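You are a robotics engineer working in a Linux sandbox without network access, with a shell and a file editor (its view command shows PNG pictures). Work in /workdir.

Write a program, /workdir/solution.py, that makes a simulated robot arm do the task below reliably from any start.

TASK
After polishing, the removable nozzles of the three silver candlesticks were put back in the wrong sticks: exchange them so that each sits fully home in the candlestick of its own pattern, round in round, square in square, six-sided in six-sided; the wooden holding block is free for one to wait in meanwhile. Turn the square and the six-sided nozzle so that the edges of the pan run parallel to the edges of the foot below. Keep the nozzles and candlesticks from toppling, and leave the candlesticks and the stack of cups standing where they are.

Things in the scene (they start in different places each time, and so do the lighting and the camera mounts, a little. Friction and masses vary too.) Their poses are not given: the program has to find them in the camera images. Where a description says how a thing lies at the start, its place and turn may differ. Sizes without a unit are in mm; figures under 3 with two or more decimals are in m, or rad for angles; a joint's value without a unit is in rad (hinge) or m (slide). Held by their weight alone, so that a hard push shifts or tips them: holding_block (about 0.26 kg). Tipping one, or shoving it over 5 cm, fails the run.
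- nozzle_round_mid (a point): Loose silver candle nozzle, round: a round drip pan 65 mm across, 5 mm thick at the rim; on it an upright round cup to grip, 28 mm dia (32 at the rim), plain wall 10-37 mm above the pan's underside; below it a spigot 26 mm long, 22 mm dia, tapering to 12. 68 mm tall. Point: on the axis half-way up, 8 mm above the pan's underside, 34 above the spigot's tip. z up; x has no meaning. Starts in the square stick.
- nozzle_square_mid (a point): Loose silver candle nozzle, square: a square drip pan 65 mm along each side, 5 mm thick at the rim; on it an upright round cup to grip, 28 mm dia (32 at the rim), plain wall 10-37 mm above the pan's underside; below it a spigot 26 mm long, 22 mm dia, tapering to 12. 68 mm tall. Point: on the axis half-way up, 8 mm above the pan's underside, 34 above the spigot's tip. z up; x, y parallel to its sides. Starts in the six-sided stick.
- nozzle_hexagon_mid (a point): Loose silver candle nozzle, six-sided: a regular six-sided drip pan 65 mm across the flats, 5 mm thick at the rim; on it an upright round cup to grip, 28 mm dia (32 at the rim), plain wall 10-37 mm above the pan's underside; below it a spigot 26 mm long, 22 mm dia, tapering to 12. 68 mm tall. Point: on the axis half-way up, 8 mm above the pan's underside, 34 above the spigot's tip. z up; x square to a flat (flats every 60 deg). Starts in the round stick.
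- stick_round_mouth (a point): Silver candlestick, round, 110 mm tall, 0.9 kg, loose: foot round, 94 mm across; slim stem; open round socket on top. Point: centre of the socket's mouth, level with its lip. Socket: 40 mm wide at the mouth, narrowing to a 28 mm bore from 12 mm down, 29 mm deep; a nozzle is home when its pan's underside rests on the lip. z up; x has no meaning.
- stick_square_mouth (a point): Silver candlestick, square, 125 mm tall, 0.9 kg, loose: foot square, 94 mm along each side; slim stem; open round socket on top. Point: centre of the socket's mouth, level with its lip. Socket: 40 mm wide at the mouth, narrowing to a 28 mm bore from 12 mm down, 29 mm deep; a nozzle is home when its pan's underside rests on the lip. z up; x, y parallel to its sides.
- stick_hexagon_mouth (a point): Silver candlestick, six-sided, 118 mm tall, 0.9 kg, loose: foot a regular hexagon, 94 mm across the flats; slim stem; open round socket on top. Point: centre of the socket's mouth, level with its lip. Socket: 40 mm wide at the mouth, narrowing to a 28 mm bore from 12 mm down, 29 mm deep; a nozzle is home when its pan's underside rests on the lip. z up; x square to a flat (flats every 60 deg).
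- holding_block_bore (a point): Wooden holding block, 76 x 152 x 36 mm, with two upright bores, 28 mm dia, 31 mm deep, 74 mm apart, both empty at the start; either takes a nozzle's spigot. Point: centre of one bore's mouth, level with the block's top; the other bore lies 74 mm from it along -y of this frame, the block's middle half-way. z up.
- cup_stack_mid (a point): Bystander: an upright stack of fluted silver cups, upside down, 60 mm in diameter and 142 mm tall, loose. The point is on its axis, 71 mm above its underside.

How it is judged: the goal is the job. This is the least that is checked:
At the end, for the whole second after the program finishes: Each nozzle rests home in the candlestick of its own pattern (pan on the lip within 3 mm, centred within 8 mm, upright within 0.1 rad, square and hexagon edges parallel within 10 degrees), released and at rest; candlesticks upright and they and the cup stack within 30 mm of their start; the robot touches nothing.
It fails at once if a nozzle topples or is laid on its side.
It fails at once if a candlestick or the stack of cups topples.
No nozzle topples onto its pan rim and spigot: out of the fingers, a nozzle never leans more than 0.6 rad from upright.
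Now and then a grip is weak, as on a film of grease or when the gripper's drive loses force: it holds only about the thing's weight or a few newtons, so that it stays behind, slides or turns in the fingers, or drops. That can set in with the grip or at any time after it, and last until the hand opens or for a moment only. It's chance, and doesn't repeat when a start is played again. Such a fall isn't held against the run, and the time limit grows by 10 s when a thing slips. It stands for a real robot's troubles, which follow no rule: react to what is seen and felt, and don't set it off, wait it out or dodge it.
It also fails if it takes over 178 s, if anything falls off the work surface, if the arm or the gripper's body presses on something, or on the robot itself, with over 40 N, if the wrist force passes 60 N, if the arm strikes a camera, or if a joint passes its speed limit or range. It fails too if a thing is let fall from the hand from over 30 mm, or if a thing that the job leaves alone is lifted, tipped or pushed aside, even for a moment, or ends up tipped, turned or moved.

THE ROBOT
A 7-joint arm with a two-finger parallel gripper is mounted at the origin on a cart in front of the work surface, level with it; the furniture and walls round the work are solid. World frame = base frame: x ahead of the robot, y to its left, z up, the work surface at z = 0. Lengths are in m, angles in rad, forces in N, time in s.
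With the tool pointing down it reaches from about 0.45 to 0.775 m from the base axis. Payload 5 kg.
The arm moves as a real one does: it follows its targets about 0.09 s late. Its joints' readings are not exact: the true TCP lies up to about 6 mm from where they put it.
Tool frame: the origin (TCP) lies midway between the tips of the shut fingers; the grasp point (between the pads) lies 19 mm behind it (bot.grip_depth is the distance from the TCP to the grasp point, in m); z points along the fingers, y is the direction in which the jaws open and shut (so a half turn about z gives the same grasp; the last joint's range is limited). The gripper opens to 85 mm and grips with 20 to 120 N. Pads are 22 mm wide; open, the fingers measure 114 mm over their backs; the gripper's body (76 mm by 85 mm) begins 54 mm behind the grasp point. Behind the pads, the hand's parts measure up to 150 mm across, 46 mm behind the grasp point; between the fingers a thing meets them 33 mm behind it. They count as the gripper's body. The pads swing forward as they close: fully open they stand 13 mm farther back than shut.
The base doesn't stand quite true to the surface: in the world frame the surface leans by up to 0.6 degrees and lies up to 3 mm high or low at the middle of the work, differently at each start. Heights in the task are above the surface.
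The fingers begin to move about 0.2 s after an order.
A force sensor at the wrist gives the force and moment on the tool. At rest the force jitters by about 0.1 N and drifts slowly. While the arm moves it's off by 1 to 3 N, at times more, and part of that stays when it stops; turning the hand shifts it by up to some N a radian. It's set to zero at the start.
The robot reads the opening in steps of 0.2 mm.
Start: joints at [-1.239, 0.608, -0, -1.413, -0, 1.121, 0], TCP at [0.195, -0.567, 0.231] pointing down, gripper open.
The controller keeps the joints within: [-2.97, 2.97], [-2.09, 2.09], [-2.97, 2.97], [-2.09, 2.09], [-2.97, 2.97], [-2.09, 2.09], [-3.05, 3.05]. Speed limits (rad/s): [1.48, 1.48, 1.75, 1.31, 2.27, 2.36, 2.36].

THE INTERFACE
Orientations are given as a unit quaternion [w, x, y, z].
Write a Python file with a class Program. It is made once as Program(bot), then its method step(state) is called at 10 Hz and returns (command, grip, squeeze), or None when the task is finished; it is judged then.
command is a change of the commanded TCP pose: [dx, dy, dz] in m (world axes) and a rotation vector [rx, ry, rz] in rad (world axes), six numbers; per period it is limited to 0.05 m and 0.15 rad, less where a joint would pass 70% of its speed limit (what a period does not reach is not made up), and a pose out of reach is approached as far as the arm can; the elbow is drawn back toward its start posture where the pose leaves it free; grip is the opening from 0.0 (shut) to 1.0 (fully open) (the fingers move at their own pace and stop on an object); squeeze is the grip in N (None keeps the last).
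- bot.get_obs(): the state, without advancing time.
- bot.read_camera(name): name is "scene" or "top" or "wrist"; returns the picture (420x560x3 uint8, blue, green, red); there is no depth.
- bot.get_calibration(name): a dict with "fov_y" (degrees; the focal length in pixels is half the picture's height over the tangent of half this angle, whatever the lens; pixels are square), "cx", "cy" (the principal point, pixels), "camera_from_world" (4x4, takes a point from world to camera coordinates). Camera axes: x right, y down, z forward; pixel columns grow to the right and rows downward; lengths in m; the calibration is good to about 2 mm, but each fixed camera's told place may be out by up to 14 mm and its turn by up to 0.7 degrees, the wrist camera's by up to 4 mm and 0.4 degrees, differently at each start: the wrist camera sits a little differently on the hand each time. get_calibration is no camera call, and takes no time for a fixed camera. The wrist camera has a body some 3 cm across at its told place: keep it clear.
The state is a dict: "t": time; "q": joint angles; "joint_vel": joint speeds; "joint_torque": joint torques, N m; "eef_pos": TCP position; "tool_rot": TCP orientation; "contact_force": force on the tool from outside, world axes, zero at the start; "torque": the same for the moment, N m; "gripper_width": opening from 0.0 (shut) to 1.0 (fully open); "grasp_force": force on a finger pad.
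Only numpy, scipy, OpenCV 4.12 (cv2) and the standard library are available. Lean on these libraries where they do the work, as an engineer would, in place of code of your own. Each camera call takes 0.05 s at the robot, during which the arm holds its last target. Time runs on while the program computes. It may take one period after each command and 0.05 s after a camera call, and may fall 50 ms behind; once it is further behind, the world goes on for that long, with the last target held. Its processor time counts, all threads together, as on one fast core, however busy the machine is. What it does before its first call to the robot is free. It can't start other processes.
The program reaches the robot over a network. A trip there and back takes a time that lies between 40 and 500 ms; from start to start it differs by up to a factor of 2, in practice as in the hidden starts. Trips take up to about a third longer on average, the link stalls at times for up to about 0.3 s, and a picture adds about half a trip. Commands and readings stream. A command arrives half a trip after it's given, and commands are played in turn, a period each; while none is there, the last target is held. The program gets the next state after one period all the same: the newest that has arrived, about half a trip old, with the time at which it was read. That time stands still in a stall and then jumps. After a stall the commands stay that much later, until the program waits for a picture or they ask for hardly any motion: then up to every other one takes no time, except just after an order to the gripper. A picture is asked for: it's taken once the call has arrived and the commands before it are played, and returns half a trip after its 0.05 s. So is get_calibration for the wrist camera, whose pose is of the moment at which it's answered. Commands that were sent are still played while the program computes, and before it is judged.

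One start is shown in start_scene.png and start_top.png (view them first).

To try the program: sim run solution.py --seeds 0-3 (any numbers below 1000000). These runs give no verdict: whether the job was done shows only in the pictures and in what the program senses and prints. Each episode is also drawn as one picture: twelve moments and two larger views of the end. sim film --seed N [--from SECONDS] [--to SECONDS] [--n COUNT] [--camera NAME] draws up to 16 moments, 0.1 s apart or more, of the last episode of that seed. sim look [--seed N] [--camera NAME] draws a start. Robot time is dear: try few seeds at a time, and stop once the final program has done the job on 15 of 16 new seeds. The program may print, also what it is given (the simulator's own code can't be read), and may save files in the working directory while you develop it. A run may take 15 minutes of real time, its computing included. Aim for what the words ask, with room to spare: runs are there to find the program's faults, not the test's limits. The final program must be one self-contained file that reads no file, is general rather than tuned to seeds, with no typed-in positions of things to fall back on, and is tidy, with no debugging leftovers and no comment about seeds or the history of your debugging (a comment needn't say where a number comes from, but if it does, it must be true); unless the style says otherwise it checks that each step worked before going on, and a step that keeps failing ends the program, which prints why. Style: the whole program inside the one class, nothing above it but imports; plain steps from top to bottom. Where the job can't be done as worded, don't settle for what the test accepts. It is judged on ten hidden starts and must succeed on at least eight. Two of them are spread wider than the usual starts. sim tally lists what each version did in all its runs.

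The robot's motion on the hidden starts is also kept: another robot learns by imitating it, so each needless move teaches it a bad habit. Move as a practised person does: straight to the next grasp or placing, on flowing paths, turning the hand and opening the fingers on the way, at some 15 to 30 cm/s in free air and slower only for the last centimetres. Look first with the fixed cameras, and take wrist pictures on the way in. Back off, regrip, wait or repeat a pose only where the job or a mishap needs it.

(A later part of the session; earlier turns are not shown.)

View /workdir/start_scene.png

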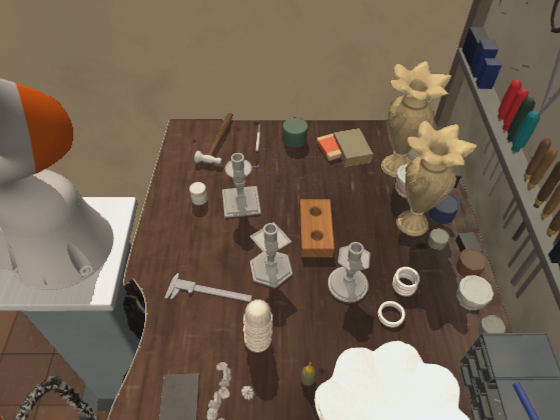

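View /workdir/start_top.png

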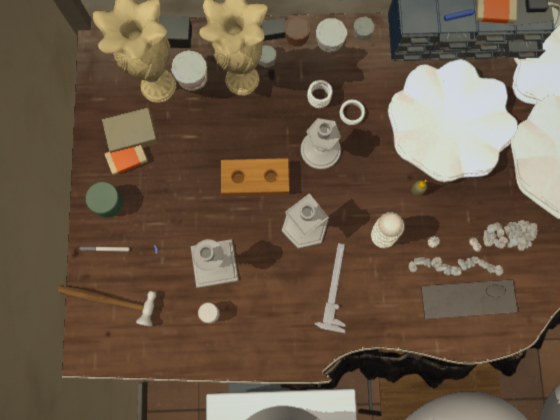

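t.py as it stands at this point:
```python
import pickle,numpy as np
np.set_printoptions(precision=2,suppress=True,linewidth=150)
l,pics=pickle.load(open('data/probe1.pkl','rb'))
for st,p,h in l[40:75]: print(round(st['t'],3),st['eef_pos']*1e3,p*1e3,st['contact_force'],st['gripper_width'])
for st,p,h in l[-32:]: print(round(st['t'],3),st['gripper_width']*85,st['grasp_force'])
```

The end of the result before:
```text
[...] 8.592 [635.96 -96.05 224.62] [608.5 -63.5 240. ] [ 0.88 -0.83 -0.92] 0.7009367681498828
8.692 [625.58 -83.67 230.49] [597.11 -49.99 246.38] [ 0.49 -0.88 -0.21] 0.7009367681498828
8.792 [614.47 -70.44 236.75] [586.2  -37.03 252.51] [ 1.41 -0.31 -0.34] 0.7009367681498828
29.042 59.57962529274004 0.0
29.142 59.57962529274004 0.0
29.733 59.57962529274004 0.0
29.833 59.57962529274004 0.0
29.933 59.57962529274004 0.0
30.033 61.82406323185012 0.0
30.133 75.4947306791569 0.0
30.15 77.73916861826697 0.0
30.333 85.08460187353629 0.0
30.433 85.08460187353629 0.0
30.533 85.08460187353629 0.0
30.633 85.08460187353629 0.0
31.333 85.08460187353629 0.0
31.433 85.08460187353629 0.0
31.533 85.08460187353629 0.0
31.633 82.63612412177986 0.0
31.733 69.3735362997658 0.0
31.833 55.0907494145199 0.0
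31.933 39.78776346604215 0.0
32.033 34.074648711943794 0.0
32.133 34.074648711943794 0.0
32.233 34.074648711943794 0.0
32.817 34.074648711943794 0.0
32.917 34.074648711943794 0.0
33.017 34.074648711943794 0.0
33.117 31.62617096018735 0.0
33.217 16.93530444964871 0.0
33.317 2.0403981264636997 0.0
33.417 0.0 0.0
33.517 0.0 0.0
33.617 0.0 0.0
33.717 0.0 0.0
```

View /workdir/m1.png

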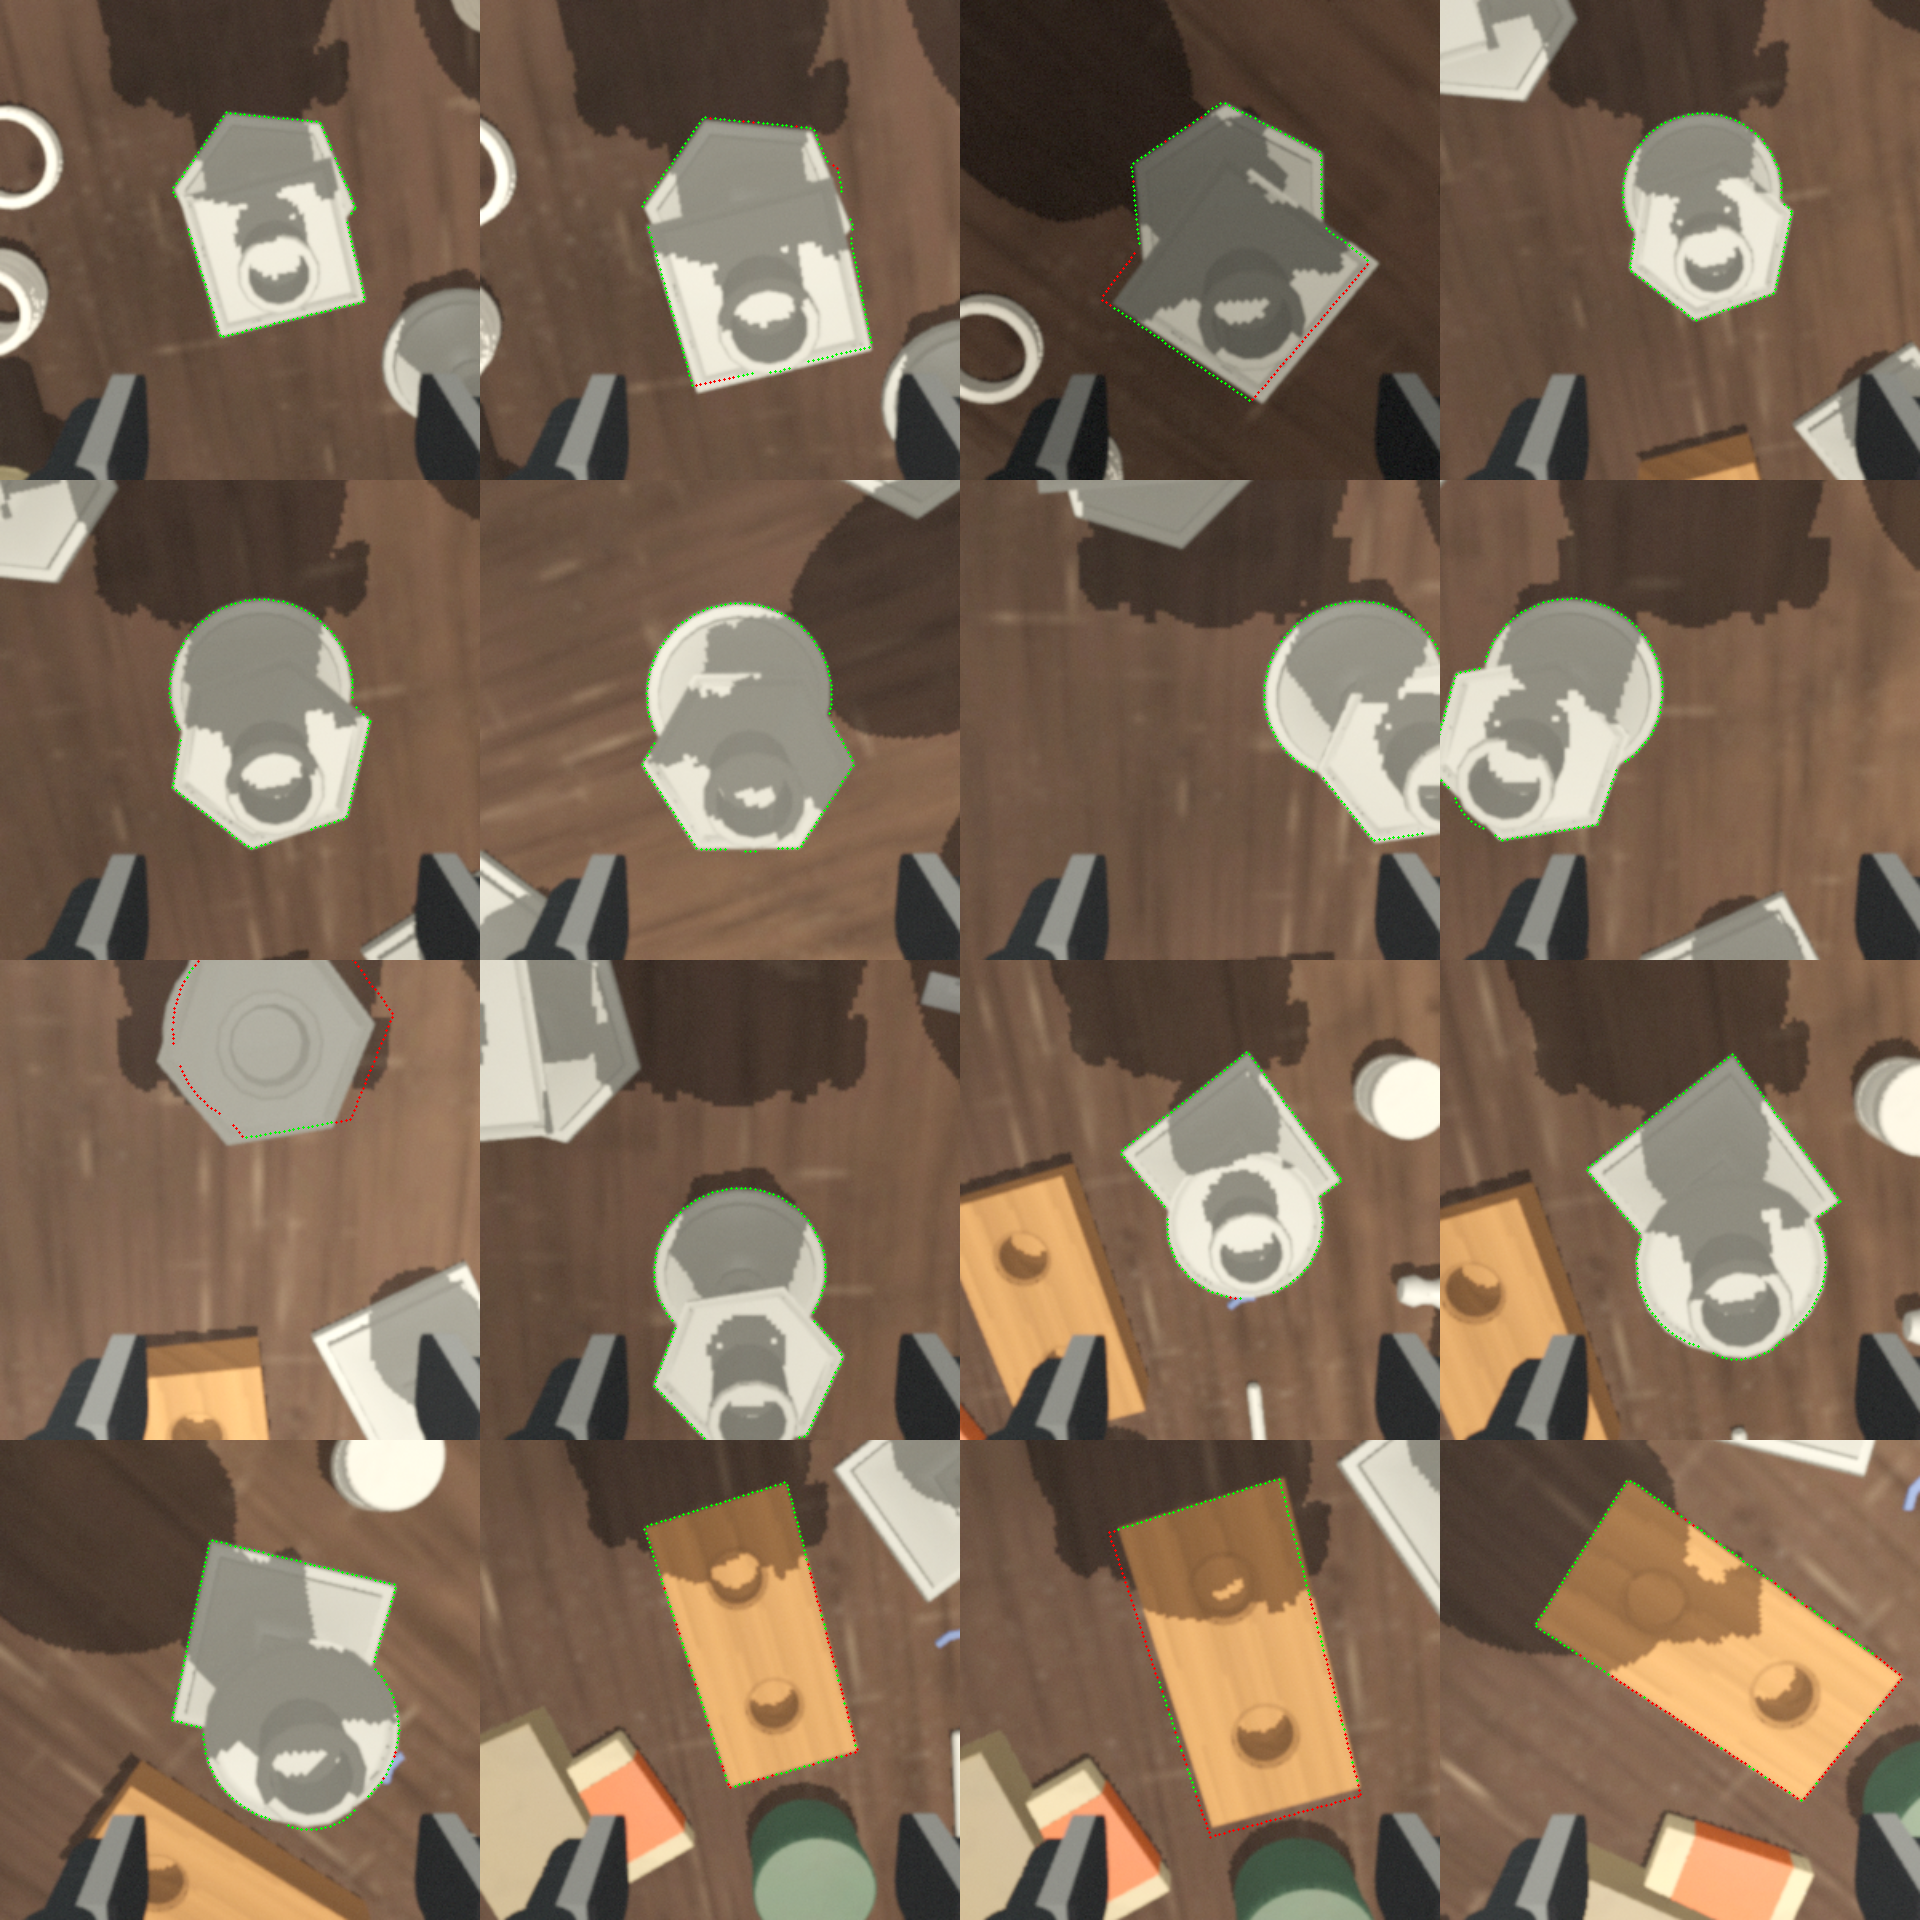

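```bash
cd /workdir; mkdir -p tops; for s in $(seq 0 47); do f=$(sim look --seed $s --camera top | awk '{print $2}'); mv $f tops/$s.png; done; cat > t.py <<'E'
import cv2,numpy as np
ims=[cv2.imread(f'tops/{s}.png') for s in range(48)]
for im in ims[:48]:
    f=cv2.GaussianBlur(im.astype('f4')+4,(0,0),1)[100:320,130:400];r=np.log(f[...,2]/f[...,0]);g=np.log(f[...,1]/f[...,0]);w=np.median(r);wg=np.median(g)
    s=r<w-.3;b=g>wg+.25
    print('wood %.2f %.2f p2 %.2f silver %.2f %.2f block %.2f %.2f'%(w,wg,np.percentile(r[cv2.erode((~s).astype('u1'),np.ones((7,7)))>0],2),np.median(r[s]),np.median(g[s]),np.median(r[b]),np.median(g[b])),np.median(f,(0,1)).round(),np.percentile(f[s].max(1),2).round())
cv2.imwrite('m1.png',np.vstack([np.hstack([i[50:350,70:470] for i in ims[k:k+5]]) for k in range(6,36,5)]))
E
python3 t.py
```

View /workdir/m1.png

```text
wood 0.61 0.29 p2 0.46 silver 0.15 0.11 block 1.08 0.68 [47. 64. 90.] 94.0
wood 0.70 0.35 p2 0.57 silver 0.22 0.16 block 1.26 0.82 [44. 65. 93.] 77.0
wood 0.66 0.32 p2 0.44 silver 0.17 0.12 block 1.16 0.78 [47. 67. 94.] 91.0
wood 0.60 0.27 p2 0.44 silver 0.13 0.09 block 1.05 0.68 [49. 66. 92.] 89.0
wood 0.66 0.32 p2 0.59 silver 0.15 0.11 block 1.05 0.71 [ 53.  75. 106.] 104.0
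wood 0.71 0.34 p2 0.66 silver 0.19 0.14 block 1.23 0.84 [ 52.  76. 109.] 92.0
wood 0.60 0.28 p2 0.47 silver 0.12 0.08 block 0.99 0.66 [ 59.  78. 109.] 100.0
wood 0.65 0.31 p2 0.60 silver 0.14 0.10 block 1.13 0.73 [50. 70. 98.] 98.0
wood 0.74 0.36 p2 0.68 silver 0.22 0.16 block 1.23 0.84 [ 50.  75. 109.] 110.0
wood 0.67 0.32 p2 0.61 silver 0.17 0.12 block 1.19 0.82 [ 50.  71. 100.] 90.0
wood 0.62 0.29 p2 0.56 silver 0.18 0.12 block 1.13 0.72 [49. 67. 93.] 116.0
wood 0.62 0.28 p2 0.42 silver 0.15 0.11 block 1.12 0.74 [47. 64. 90.] 73.0
wood 0.63 0.30 p2 0.58 silver 0.13 0.09 block 1.09 0.70 [49. 68. 95.] 96.0
wood 0.59 0.29 p2 0.45 silver 0.13 0.10 block 1.10 0.71 [50. 67. 92.] 97.0
wood 0.65 0.30 p2 0.49 silver 0.18 0.12 block 1.14 0.73 [47. 65. 93.] 101.0
wood 0.63 0.31 p2 0.50 silver 0.16 0.11 block 1.07 0.70 [ 58.  80. 111.] 115.0
wood 0.66 0.32 p2 0.61 silver 0.16 0.12 block 1.09 0.72 [ 51.  73. 102.] 87.0
wood 0.70 0.34 p2 0.56 silver 0.25 0.17 block 1.20 0.79 [47. 68. 97.] 108.0
wood 0.65 0.31 p2 0.49 silver 0.18 0.13 block 1.16 0.78 [47. 66. 93.] 94.0
wood 0.63 0.30 p2 0.41 silver 0.17 0.11 block 1.18 0.79 [50. 68. 95.] 90.0
wood 0.55 0.26 p2 0.41 silver 0.15 0.11 block 1.07 0.66 [45. 59. 80.] 88.0
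wood 0.58 0.27 p2 0.38 silver 0.13 0.09 block 1.05 0.67 [51. 68. 94.] 93.0
wood 0.69 0.33 p2 0.64 silver 0.18 0.12 block 1.16 0.75 [ 52.  74. 107.] 100.0
wood 0.67 0.32 p2 0.56 silver 0.22 0.15 block 1.21 0.78 [43. 60. 86.] 78.0
wood 0.64 0.30 p2 0.58 silver 0.13 0.09 block 1.04 0.71 [ 60.  83. 115.] 88.0
wood 0.60 0.28 p2 0.42 silver 0.18 0.12 block 1.09 0.71 [45. 61. 84.] 77.0
wood 0.58 0.27 p2 0.35 silver 0.11 0.08 block 1.06 0.71 [52. 69. 94.] 85.0
wood 0.66 0.32 p2 0.61 silver 0.16 0.12 block 1.10 0.71 [48. 67. 95.] 82.0
wood 0.58 0.26 p2 0.52 silver 0.09 0.06 block 1.02 0.67 [50. 66. 91.] 95.0
wood 0.67 0.32 p2 0.45 silver 0.19 0.13 block 1.15 0.76 [46. 65. 93.] 90.0
wood 0.58 0.26 p2 0.42 silver 0.11 0.08 block 1.04 0.64 [50. 66. 91.] 81.0
wood 0.66 0.33 p2 0.57 silver 0.17 0.13 block 1.12 0.73 [48. 68. 95.] 85.0
wood 0.58 0.27 p2 0.54 silver 0.08 0.06 block 1.01 0.67 [ 59.  79. 108.] 110.0
wood 0.57 0.26 p2 0.34 silver 0.07 0.05 block 1.01 0.67 [ 55.  73. 100.] 103.0
wood 0.68 0.34 p2 0.48 silver 0.22 0.15 block 1.20 0.80 [ 53.  74. 104.] 81.0
wood 0.63 0.32 p2 0.41 silver 0.18 0.13 block 1.14 0.76 [52. 72. 97.] 88.0
wood 0.67 0.33 p2 0.55 silver 0.21 0.15 block 1.21 0.82 [ 52.  74. 106.] 96.0
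wood 0.65 0.32 p2 0.61 silver 0.15 0.11 block 1.13 0.80 [50. 70. 99.] 94.0
wood 0.61 0.29 p2 0.47 silver 0.15 0.11 block 1.05 0.68 [ 55.  75. 104.] 88.0
wood 0.66 0.31 p2 0.62 silver 0.15 0.11 block 1.11 0.73 [ 51.  71. 101.] 78.0
wood 0.62 0.29 p2 0.36 silver 0.14 0.10 block 1.09 0.66 [50. 68. 94.] 74.0
wood 0.59 0.28 p2 0.41 silver 0.17 0.11 block 1.10 0.65 [49. 66. 93.] 95.0
wood 0.58 0.27 p2 0.39 silver 0.12 0.09 block 1.05 0.69 [ 56.  74. 100.] 96.0
wood 0.75 0.37 p2 0.70 silver 0.23 0.16 block 1.31 0.88 [ 49.  72. 105.] 92.0
wood 0.68 0.32 p2 0.44 silver 0.19 0.13 block 1.17 0.77 [43. 61. 88.] 76.0
wood 0.63 0.31 p2 0.49 silver 0.18 0.13 block 1.09 0.69 [46. 64. 89.] 90.0
wood 0.69 0.34 p2 0.64 silver 0.18 0.13 block 1.15 0.79 [ 51.  73. 104.] 88.0
wood 0.61 0.28 p2 0.55 silver 0.11 0.08 block 1.02 0.64 [51. 68. 94.] 86.0
```

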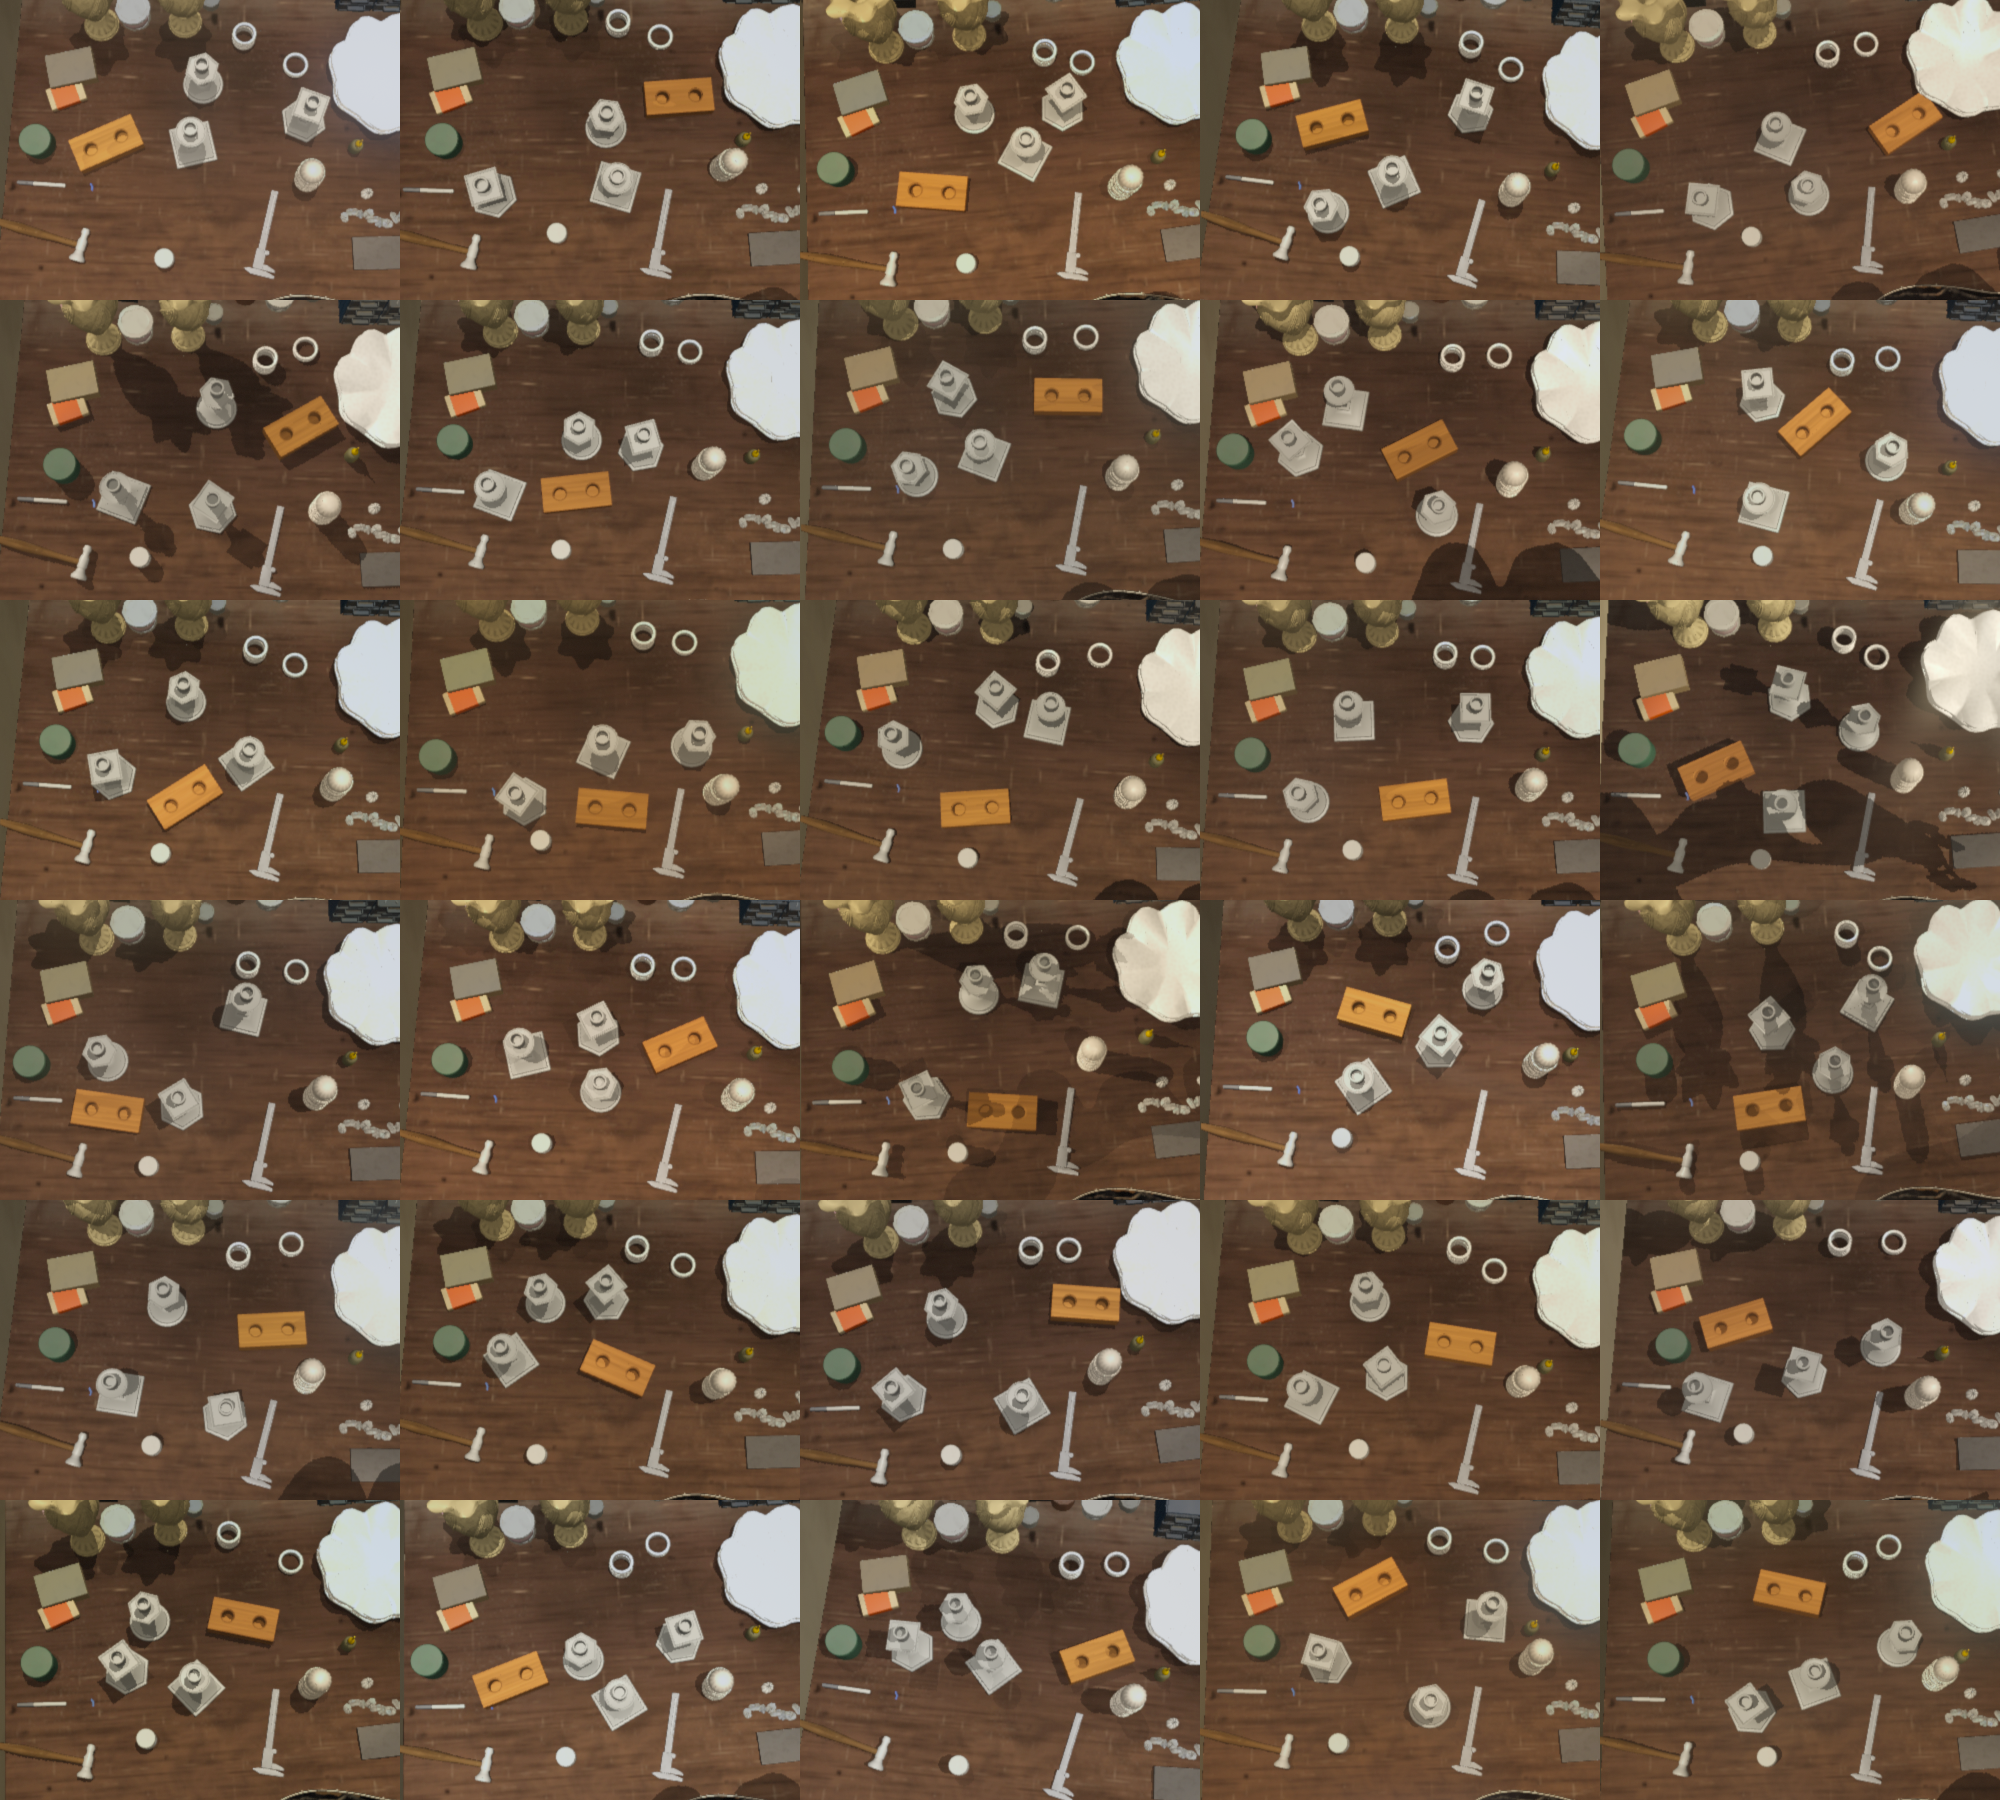

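```bash
cd /workdir; cat > core.py <<'E'
import itertools
import cv2
import numpy as np
from scipy.optimize import linear_sum_assignment
from scipy.spatial.transform import Rotation


class Core:
    SIDES = {"round": 24, "square": 4, "hexagon": 6}
    HEIGHT = {"round": 0.110, "square": 0.125, "hexagon": 0.118, "block": 0.036}
    STARTS_WITH = {"round": "hexagon", "square": "round", "hexagon": "square"}

    def __init__(self):
        cv2.setNumThreads(1)
        def solid(kind, *rings):
            n = self.SIDES[kind]
            a = (np.arange(n) + 0.5) * 2 * np.pi / n
            corner = np.c_[np.cos(a), np.sin(a)] / (1 if kind == "round" else np.cos(np.pi / n))
            return np.vstack([np.c_[corner * r, np.full(n, z)] for r, z in rings])
        self.holder_shape, self.nozzle_shape = {}, {None: []}
        for kind in self.SIDES:
            h = self.HEIGHT[kind]
            self.holder_shape[kind] = [solid(kind, (0.047, -h), (0.047, 0.005 - h)),
                                       solid("round", (0.012, 0.03 - h), (0.021, 0))]
            self.nozzle_shape[kind] = [solid(kind, (0.0325, 0.001), (0.0325, 0.005)),
                                       solid("round", (0.014, 0.005), (0.016, 0.039), (0.015, 0.042))]
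        self.holder_shape["block"] = [np.array(list(itertools.product((-0.038, 0.038), (-0.113, 0.039), (-0.036, 0.0))))]
        self.holder_shape["cups"] = [solid("round", (0.03, -0.142), (0.03, -0.04), (0.022, -0.012), (0.008, 0))]

    @staticmethod
    def make_view(picture, calibration, camera_from_world):
        image = picture.astype(np.float32) + 4
        small = cv2.resize(image, None, fx=0.25, fy=0.25, interpolation=cv2.INTER_AREA)
        redness = np.log(small[..., 2] / small[..., 0])
        wooden = (redness > 0.35) & (redness < 0.9)
        return {"image": image, "pose": camera_from_world,
                "focal": picture.shape[0] / 2 / np.tan(np.radians(calibration["fov_y"]) / 2),
                "centre": np.array([calibration["cx"], calibration["cy"]]),
                "wood": np.median(small[wooden], axis=0) if wooden.any() else np.ones(3)}

    @staticmethod
    def project(view, points):
        p = points @ view["pose"][:3, :3].T + view["pose"][:3, 3]
        return p[:, :2] / p[:, 2:] * view["focal"] + view["centre"]

    @staticmethod
    def back_project(view, pixel, height):
        world = np.linalg.inv(view["pose"])
        ray = world[:3, :3] @ np.r_[(np.asarray(pixel) - view["centre"]) / view["focal"], 1]
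        return world[:3, 3] + ray * (height - world[2, 3]) / ray[2]

    @staticmethod
    def tints(view, colours):
        """Redness and yellowness relative to the bench; shadows hardly change them."""
        c = np.log(colours / view["wood"])
        return c[..., 2] - c[..., 0], c[..., 1] - c[..., 0]

    @staticmethod
    def outline(pixels, sizes, spacing):
        """Samples on the silhouette of a union of convex parts."""
        starts = np.r_[0, np.cumsum(sizes)]
        hulls = []
        for lo, hi in zip(starts, starts[1:]):
            a = lo + cv2.convexHull(pixels[lo:hi].astype(np.float32), returnPoints=False)[:, 0]
            b = np.r_[a[1:], a[0]]
            side = pixels[b] - pixels[a]
            length = np.hypot(*side.T) + 1e-9
            hulls.append((a, b, length, side[:, ::-1] * [1, -1] / length[:, None]))
        rows = []
        for part, (a, b, length, normal) in enumerate(hulls):
            ends = np.cumsum(length)
            along = np.arange(spacing / 2, ends[-1], spacing)
            i = np.searchsorted(ends, along)
            rows.append((a[i], b[i], ((ends[i] - along) / length[i])[:, None], normal[i], np.full(len(i), part)))
        first, second, share, normals, parts = map(np.concatenate, zip(*rows))
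        points = pixels[first] * share + pixels[second] * (1 - share)
        free = np.ones(len(points), bool)
        for part, (a, _, _, normal) in enumerate(hulls):
            free &= (parts == part) | ((points @ normal.T - (pixels[a] * normal).sum(1)).max(1) > 1)
        return first[free], second[free], share[free], normals[free], parts[free], points[free]

    def find_edges(self, view, points, normals, orange, reach):
        """Offset along each normal to the edge of a silver or orange thing, and whether there is one."""
        steps = np.arange(-reach - 3, reach + 3.1, 0.5)
        grid = (points[:, None] + normals[:, None] * steps[:, None]).astype(np.float32)
        colours = cv2.remap(view["image"], grid, None, cv2.INTER_LINEAR, borderMode=cv2.BORDER_REPLICATE)
        red, yellow = self.tints(view, colours)
        block = np.clip(yellow, 0, 0.3) / 0.25
        silver = np.clip(-red, 0, 0.45) / 0.45
        finger = colours.max(2) < 0.6 * view["wood"][2]
        thing = np.where(orange[:, None], block, silver)
        drop = (thing[:, :-8] - thing[:, 8:])[:, 2:-2]
        drop *= np.where(orange[:, None], silver[:, 12:] < 0.5, ~finger[:, :-12])
        best = (drop - 0.2 * np.abs(steps[6:-6]) / reach).argmax(1)
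        row = np.arange(len(points))
        near = colours[row[:, None], best[:, None] + np.arange(13)]
        other = np.where(orange[:, None], near[..., 1], near[..., 2])
        mix = near[..., 0] - other * near[:, -1:, 0] / other[:, -1:]
        cover = np.clip(mix / (mix[:, :2].mean(1, keepdims=True) + 1e-6), 0, 1)
        inside = np.all((points > 3) & (points < np.array(view["image"].shape[1::-1]) - 4), axis=1)
        return steps[best] - 0.25 + 0.5 * cover.sum(1), inside & (drop[row, best] > 0.45)

    def fit(self, view, holder, nozzle, guess, spread, reaches, held=False, start=None, spacing=3):
        """x: holder's mouth xyz, yaw; nozzle xyz, tilt xy, yaw."""
        shapes = self.holder_shape[holder] + self.nozzle_shape[nozzle]
        sizes, count = [len(s) for s in shapes], len(self.holder_shape[holder])
        split, corners = sum(sizes[:count]), np.vstack(shapes)
        def pixels_at(x):
            turns = Rotation.from_euler("zyx", [[x[3], 0, 0], [x[9], x[8], x[7]]]).as_matrix()
            return self.project(view, np.vstack([corners[:split] @ turns[0].T + x[:3],
                                                 corners[split:] @ turns[1].T + x[4:7] + (0 if held else x[:3])]))
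        spread = np.asarray(spread, float)
        x, free = np.array(guess if start is None else start, float), np.flatnonzero(spread)
        for reach in reaches:
            pixels = pixels_at(x)
            a, b, share, normals, parts, points = self.outline(pixels, sizes, spacing)
            offset, found = self.find_edges(view, points, normals, (parts == 0) & (holder == "block"), reach)
            moves = np.array([pixels_at(x + 1e-5 * np.eye(10)[i]) - pixels for i in free]) / 1e-5
            slope = ((moves[:, a] * share + moves[:, b] * (1 - share)) * normals).sum(2).T * spread[free]
            pull, change = (guess - x)[free] / spread[free], np.zeros(len(free))
            for scale in (reach, reach / 3, reach / 6, reach / 6):
                weight = found / (1 + ((offset - slope @ change) / scale) ** 2) ** 2 / max(1, reach / 3) ** 2
                change = np.linalg.solve(slope.T * weight @ slope + np.eye(len(free)), slope.T * weight @ offset + pull)
            x[free] += change * spread[free]
        match = found / (1 + ((offset - slope @ change) / 0.8) ** 4)
        self.dbg = points, normals, offset, found, match, parts
        return x, match[parts < count].sum(), match[parts >= count].sum(), match.mean()

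    def period(self, kind):
        return 2 * np.pi / self.SIDES[kind]

    def survey(self, view):
        red, yellow = self.tints(view, cv2.GaussianBlur(view["image"], (0, 0), 1))
        scale = view["focal"] / np.linalg.inv(view["pose"])[2, 3]
        room = cv2.distanceTransform((red < -0.28).astype(np.uint8), cv2.DIST_L2, 5)
        peaks = (room == cv2.dilate(room, np.ones((21, 21)))) & (room > 0.024 * scale) & (room < 0.07 * scale)
        spots = cv2.connectedComponentsWithStats(cv2.dilate(peaks.astype(np.uint8), np.ones((9, 9))))[3][1:]
        spots = [s for s in spots if (p := self.back_project(view, s, 0.04))[0] > 0.3 and 0.38 < np.hypot(*p[:2]) < 0.82]
        kinds, fits = [*self.SIDES, "cups"], {}
        for (i, spot), kind in itertools.product(enumerate(spots), kinds):
            nozzle, wide = self.STARTS_WITH.get(kind), room[int(spot[1]), int(spot[0])] > 0.04 * scale
            if wide == (kind == "cups"):
                fits[i, kind] = (None, 0, 0, 0)
                continue
            place = self.back_project(view, spot, 0.03 if wide else 0.07)
            turns = [[0] if k in ("round", "cups", None) else [0, self.period(k) / 2] for k in (kind, nozzle)]
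            fits[i, kind] = max((self.fit(view, kind, nozzle, np.r_[place[:2], self.HEIGHT.get(kind, 0.142), a, 0, 0, 0, 0, 0, b],
                                          [0.01, 0.01, 0.01, 1, 0, 0, 0, 0, 0, 1], (7, 5, 3, 2), spacing=2)
                                 for a, b in itertools.product(*turns)), key=lambda f: f[3])
        score = np.array([[fits[i, k][3] for k in kinds] for i in range(len(spots))])
        self.score = score
        found = {kinds[j]: fits[i, kinds[j]] for i, j in zip(*linear_sum_assignment(-score))}
        mask = cv2.morphologyEx((yellow > 0.2).astype(np.uint8), cv2.MORPH_OPEN, np.ones((7, 7)))
        tries = []
        for contour in cv2.findContours(mask, cv2.RETR_EXTERNAL, cv2.CHAIN_APPROX_SIMPLE)[0]:
            if 0.5 < cv2.contourArea(contour) / scale ** 2 / (0.076 * 0.152) < 2:
                box = np.array([self.back_project(view, p, 0.03) for p in cv2.boxPoints(cv2.minAreaRect(contour))])
                along = max(box[1] - box[0], box[2] - box[1], key=np.linalg.norm)
                bore = box.mean(0) + 0.037 * along / np.linalg.norm(along)
                tries.append(self.fit(view, "block", None, np.r_[bore[:2], 0.036, np.arctan2(-along[0], along[1]), np.zeros(6)],
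                                      [0.01, 0.01, 0.01, 1, 0, 0, 0, 0, 0, 0], (7, 4, 2), spacing=2))
        if tries:
            found["block"] = max(tries, key=lambda f: f[3])
        return found
E
cat > t.py <<'E'
import pickle,time
from core import *
np.set_printoptions(precision=2,suppress=True,linewidth=150)
k=pickle.load(open('data/s0.pkl','rb'))['top'][1];c=Core();o=[]
for s in range(48):
    im=cv2.imread(f'tops/{s}.png');v=c.make_view(im,k,k['camera_from_world']);t=time.process_time();f=c.survey(v);t=time.process_time()-t
    sc=c.score;second=[np.sort(sc[:,j])[-2] for j in range(4)]
    print(s,'%.2fs'%t,len(sc),np.array([f[n][3] if n in f else -1 for n in ['round','square','hexagon','cups','block']]),np.array(second))
    for n in f:
        if f[n][0] is None: continue
        c.fit(v,n,c.STARTS_WITH.get(n),f[n][0],[1e-6]*10,(2,),spacing=2)
        for p in c.dbg[0]: im[int(round(p[1])),int(round(p[0]))]=dict(round=(0,0,255),square=(0,255,0),hexagon=(255,0,0)).get(n,(255,255,0))
    o.append(im[90:310,120:450])
cv2.imwrite('m1.png',np.vstack([np.hstack(o[k:k+6]) for k in range(0,48,6)]))
E
OMP_NUM_THREADS=1 python3 t.py
```

View /workdir/m1.png

```text
0 0.13s 8 [0.98 0.99 0.98 0.9  0.92] [0.39 0.42 0.48 0.35]
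1 0.13s 9 [0.96 0.94 0.96 0.79 0.92] [0.45 0.38 0.47 0.39]
2 0.13s 10 [0.98 0.98 0.95 0.62 0.98] [0.52 0.4  0.56 0.35]
3 0.12s 7 [0.99 0.96 0.95 0.62 0.75] [0.51 0.45 0.45 0.35]
4 0.13s 11 [0.99 0.99 0.98 0.88 0.99] [0.37 0.46 0.45 0.36]
5 0.12s 7 [0.98 0.97 0.98 0.39 0.68] [0.51 0.38 0.46 0.39]
6 0.12s 8 [0.98 0.97 0.85 0.68 0.9 ] [0.55 0.41 0.51 0.39]
7 0.12s 7 [0.78 0.91 0.89 0.55 0.79] [0.43 0.4  0.47 0.38]
8 0.13s 10 [0.99 0.98 0.98 0.86 0.94] [0.42 0.46 0.43 0.36]
9 0.12s 9 [0.95 0.99 0.98 0.76 0.95] [0.51 0.37 0.5  0.38]
10 0.13s 10 [0.98 0.97 0.98 0.87 0.74] [0.5  0.37 0.45 0.36]
11 0.13s 10 [0.92 0.91 0.86 0.67 0.97] [0.41 0.41 0.48 0.35]
12 0.12s 8 [0.96 0.91 0.98 0.72 0.75] [0.5  0.35 0.45 0.37]
13 0.13s 9 [0.85 0.94 0.88 0.93 0.97] [0.41 0.48 0.5  0.38]
14 0.12s 7 [0.89 0.86 0.86 0.75 0.98] [0.41 0.45 0.52 0.35]
15 0.11s 5 [0.99 0.99 0.96 0.4  0.91] [0.48 0.42 0.5  0.29]
16 0.11s 7 [0.99 0.99 0.96 0.38 0.84] [0.5  0.45 0.42 0.34]
17 0.11s 5 [0.95 0.93 0.93 0.35 0.93] [0.38 0.36 0.47 0.33]
18 0.13s 7 [0.96 0.97 0.97 0.61 0.95] [0.48 0.37 0.54 0.36]
19 0.12s 9 [0.97 0.98 0.98 0.66 0.92] [0.54 0.46 0.47 0.35]
20 0.13s 7 [0.87 0.96 0.88 0.74 0.95] [0.47 0.42 0.55 0.35]
21 0.12s 7 [0.92 0.96 0.97 0.88 0.86] [0.56 0.37 0.53 0.37]
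22 0.13s 10 [0.98 0.95 0.93 0.66 0.65] [0.51 0.39 0.44 0.34]
23 0.13s 9 [0.97 0.95 0.97 0.68 0.95] [0.52 0.35 0.5  0.36]
24 0.12s 9 [0.97 0.97 0.97 0.71 0.81] [0.39 0.38 0.5  0.4 ]
25 0.12s 8 [0.99 0.96 0.97 0.74 0.94] [0.48 0.41 0.49 0.35]
26 0.12s 9 [0.99 0.97 0.96 0.86 0.91] [0.54 0.45 0.42 0.38]
27 0.12s 9 [0.81 0.88 0.81 0.55 0.74] [0.53 0.38 0.5  0.38]
28 0.12s 9 [0.98 0.99 0.96 0.74 0.95] [0.39 0.4  0.54 0.37]
29 0.12s 9 [0.99 0.98 0.98 0.72 0.93] [0.48 0.38 0.47 0.41]
30 0.13s 9 [1.   0.98 0.99 0.78 0.87] [0.5  0.35 0.44 0.38]
31 0.12s 7 [0.98 0.99 0.98 0.7  0.69] [0.51 0.43 0.46 0.36]
32 0.12s 10 [0.99 1.   1.   0.63 0.7 ] [0.42 0.48 0.54 0.35]
33 0.15s 8 [0.99 0.98 0.98 0.81 0.91] [0.48 0.4  0.42 0.36]
34 0.13s 10 [0.97 0.89 0.92 0.94 0.95] [0.51 0.34 0.46 0.38]
35 0.11s 7 [0.98 0.97 0.99 0.77 0.99] [0.47 0.38 0.51 0.37]
36 0.12s 7 [0.92 0.96 0.97 0.42 0.92] [0.51 0.43 0.44 0.37]
37 0.12s 9 [1.   0.98 0.98 0.68 0.73] [0.5  0.42 0.5  0.36]
38 0.11s 6 [0.88 0.91 0.95 0.78 0.98] [0.42 0.4  0.51 0.35]
39 0.12s 9 [0.96 0.93 0.85 0.66 1.  ] [0.49 0.39 0.44 0.39]
40 0.15s 7 [0.98 0.91 0.8  0.74 0.93] [0.4  0.38 0.48 0.37]
41 0.12s 7 [0.93 0.96 0.88 0.73 0.83] [0.42 0.34 0.41 0.37]
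42 0.12s 7 [0.88 0.92 0.77 0.7  0.96] [0.39 0.36 0.49 0.38]
43 0.13s 10 [0.97 0.89 0.87 0.86 0.85] [0.53 0.38 0.43 0.39]
44 0.12s 7 [1.   0.97 0.99 0.89 0.95] [0.44 0.37 0.51 0.35]
45 0.13s 10 [0.99 0.97 1.   0.74 0.91] [0.5  0.45 0.5  0.35]
46 0.11s 5 [1.   0.99 0.99 0.38 0.95] [0.49 0.41 0.45 0.34]
47 0.12s 9 [0.98 1.   0.98 0.71 0.93] [0.39 0.41 0.48 0.38]
```

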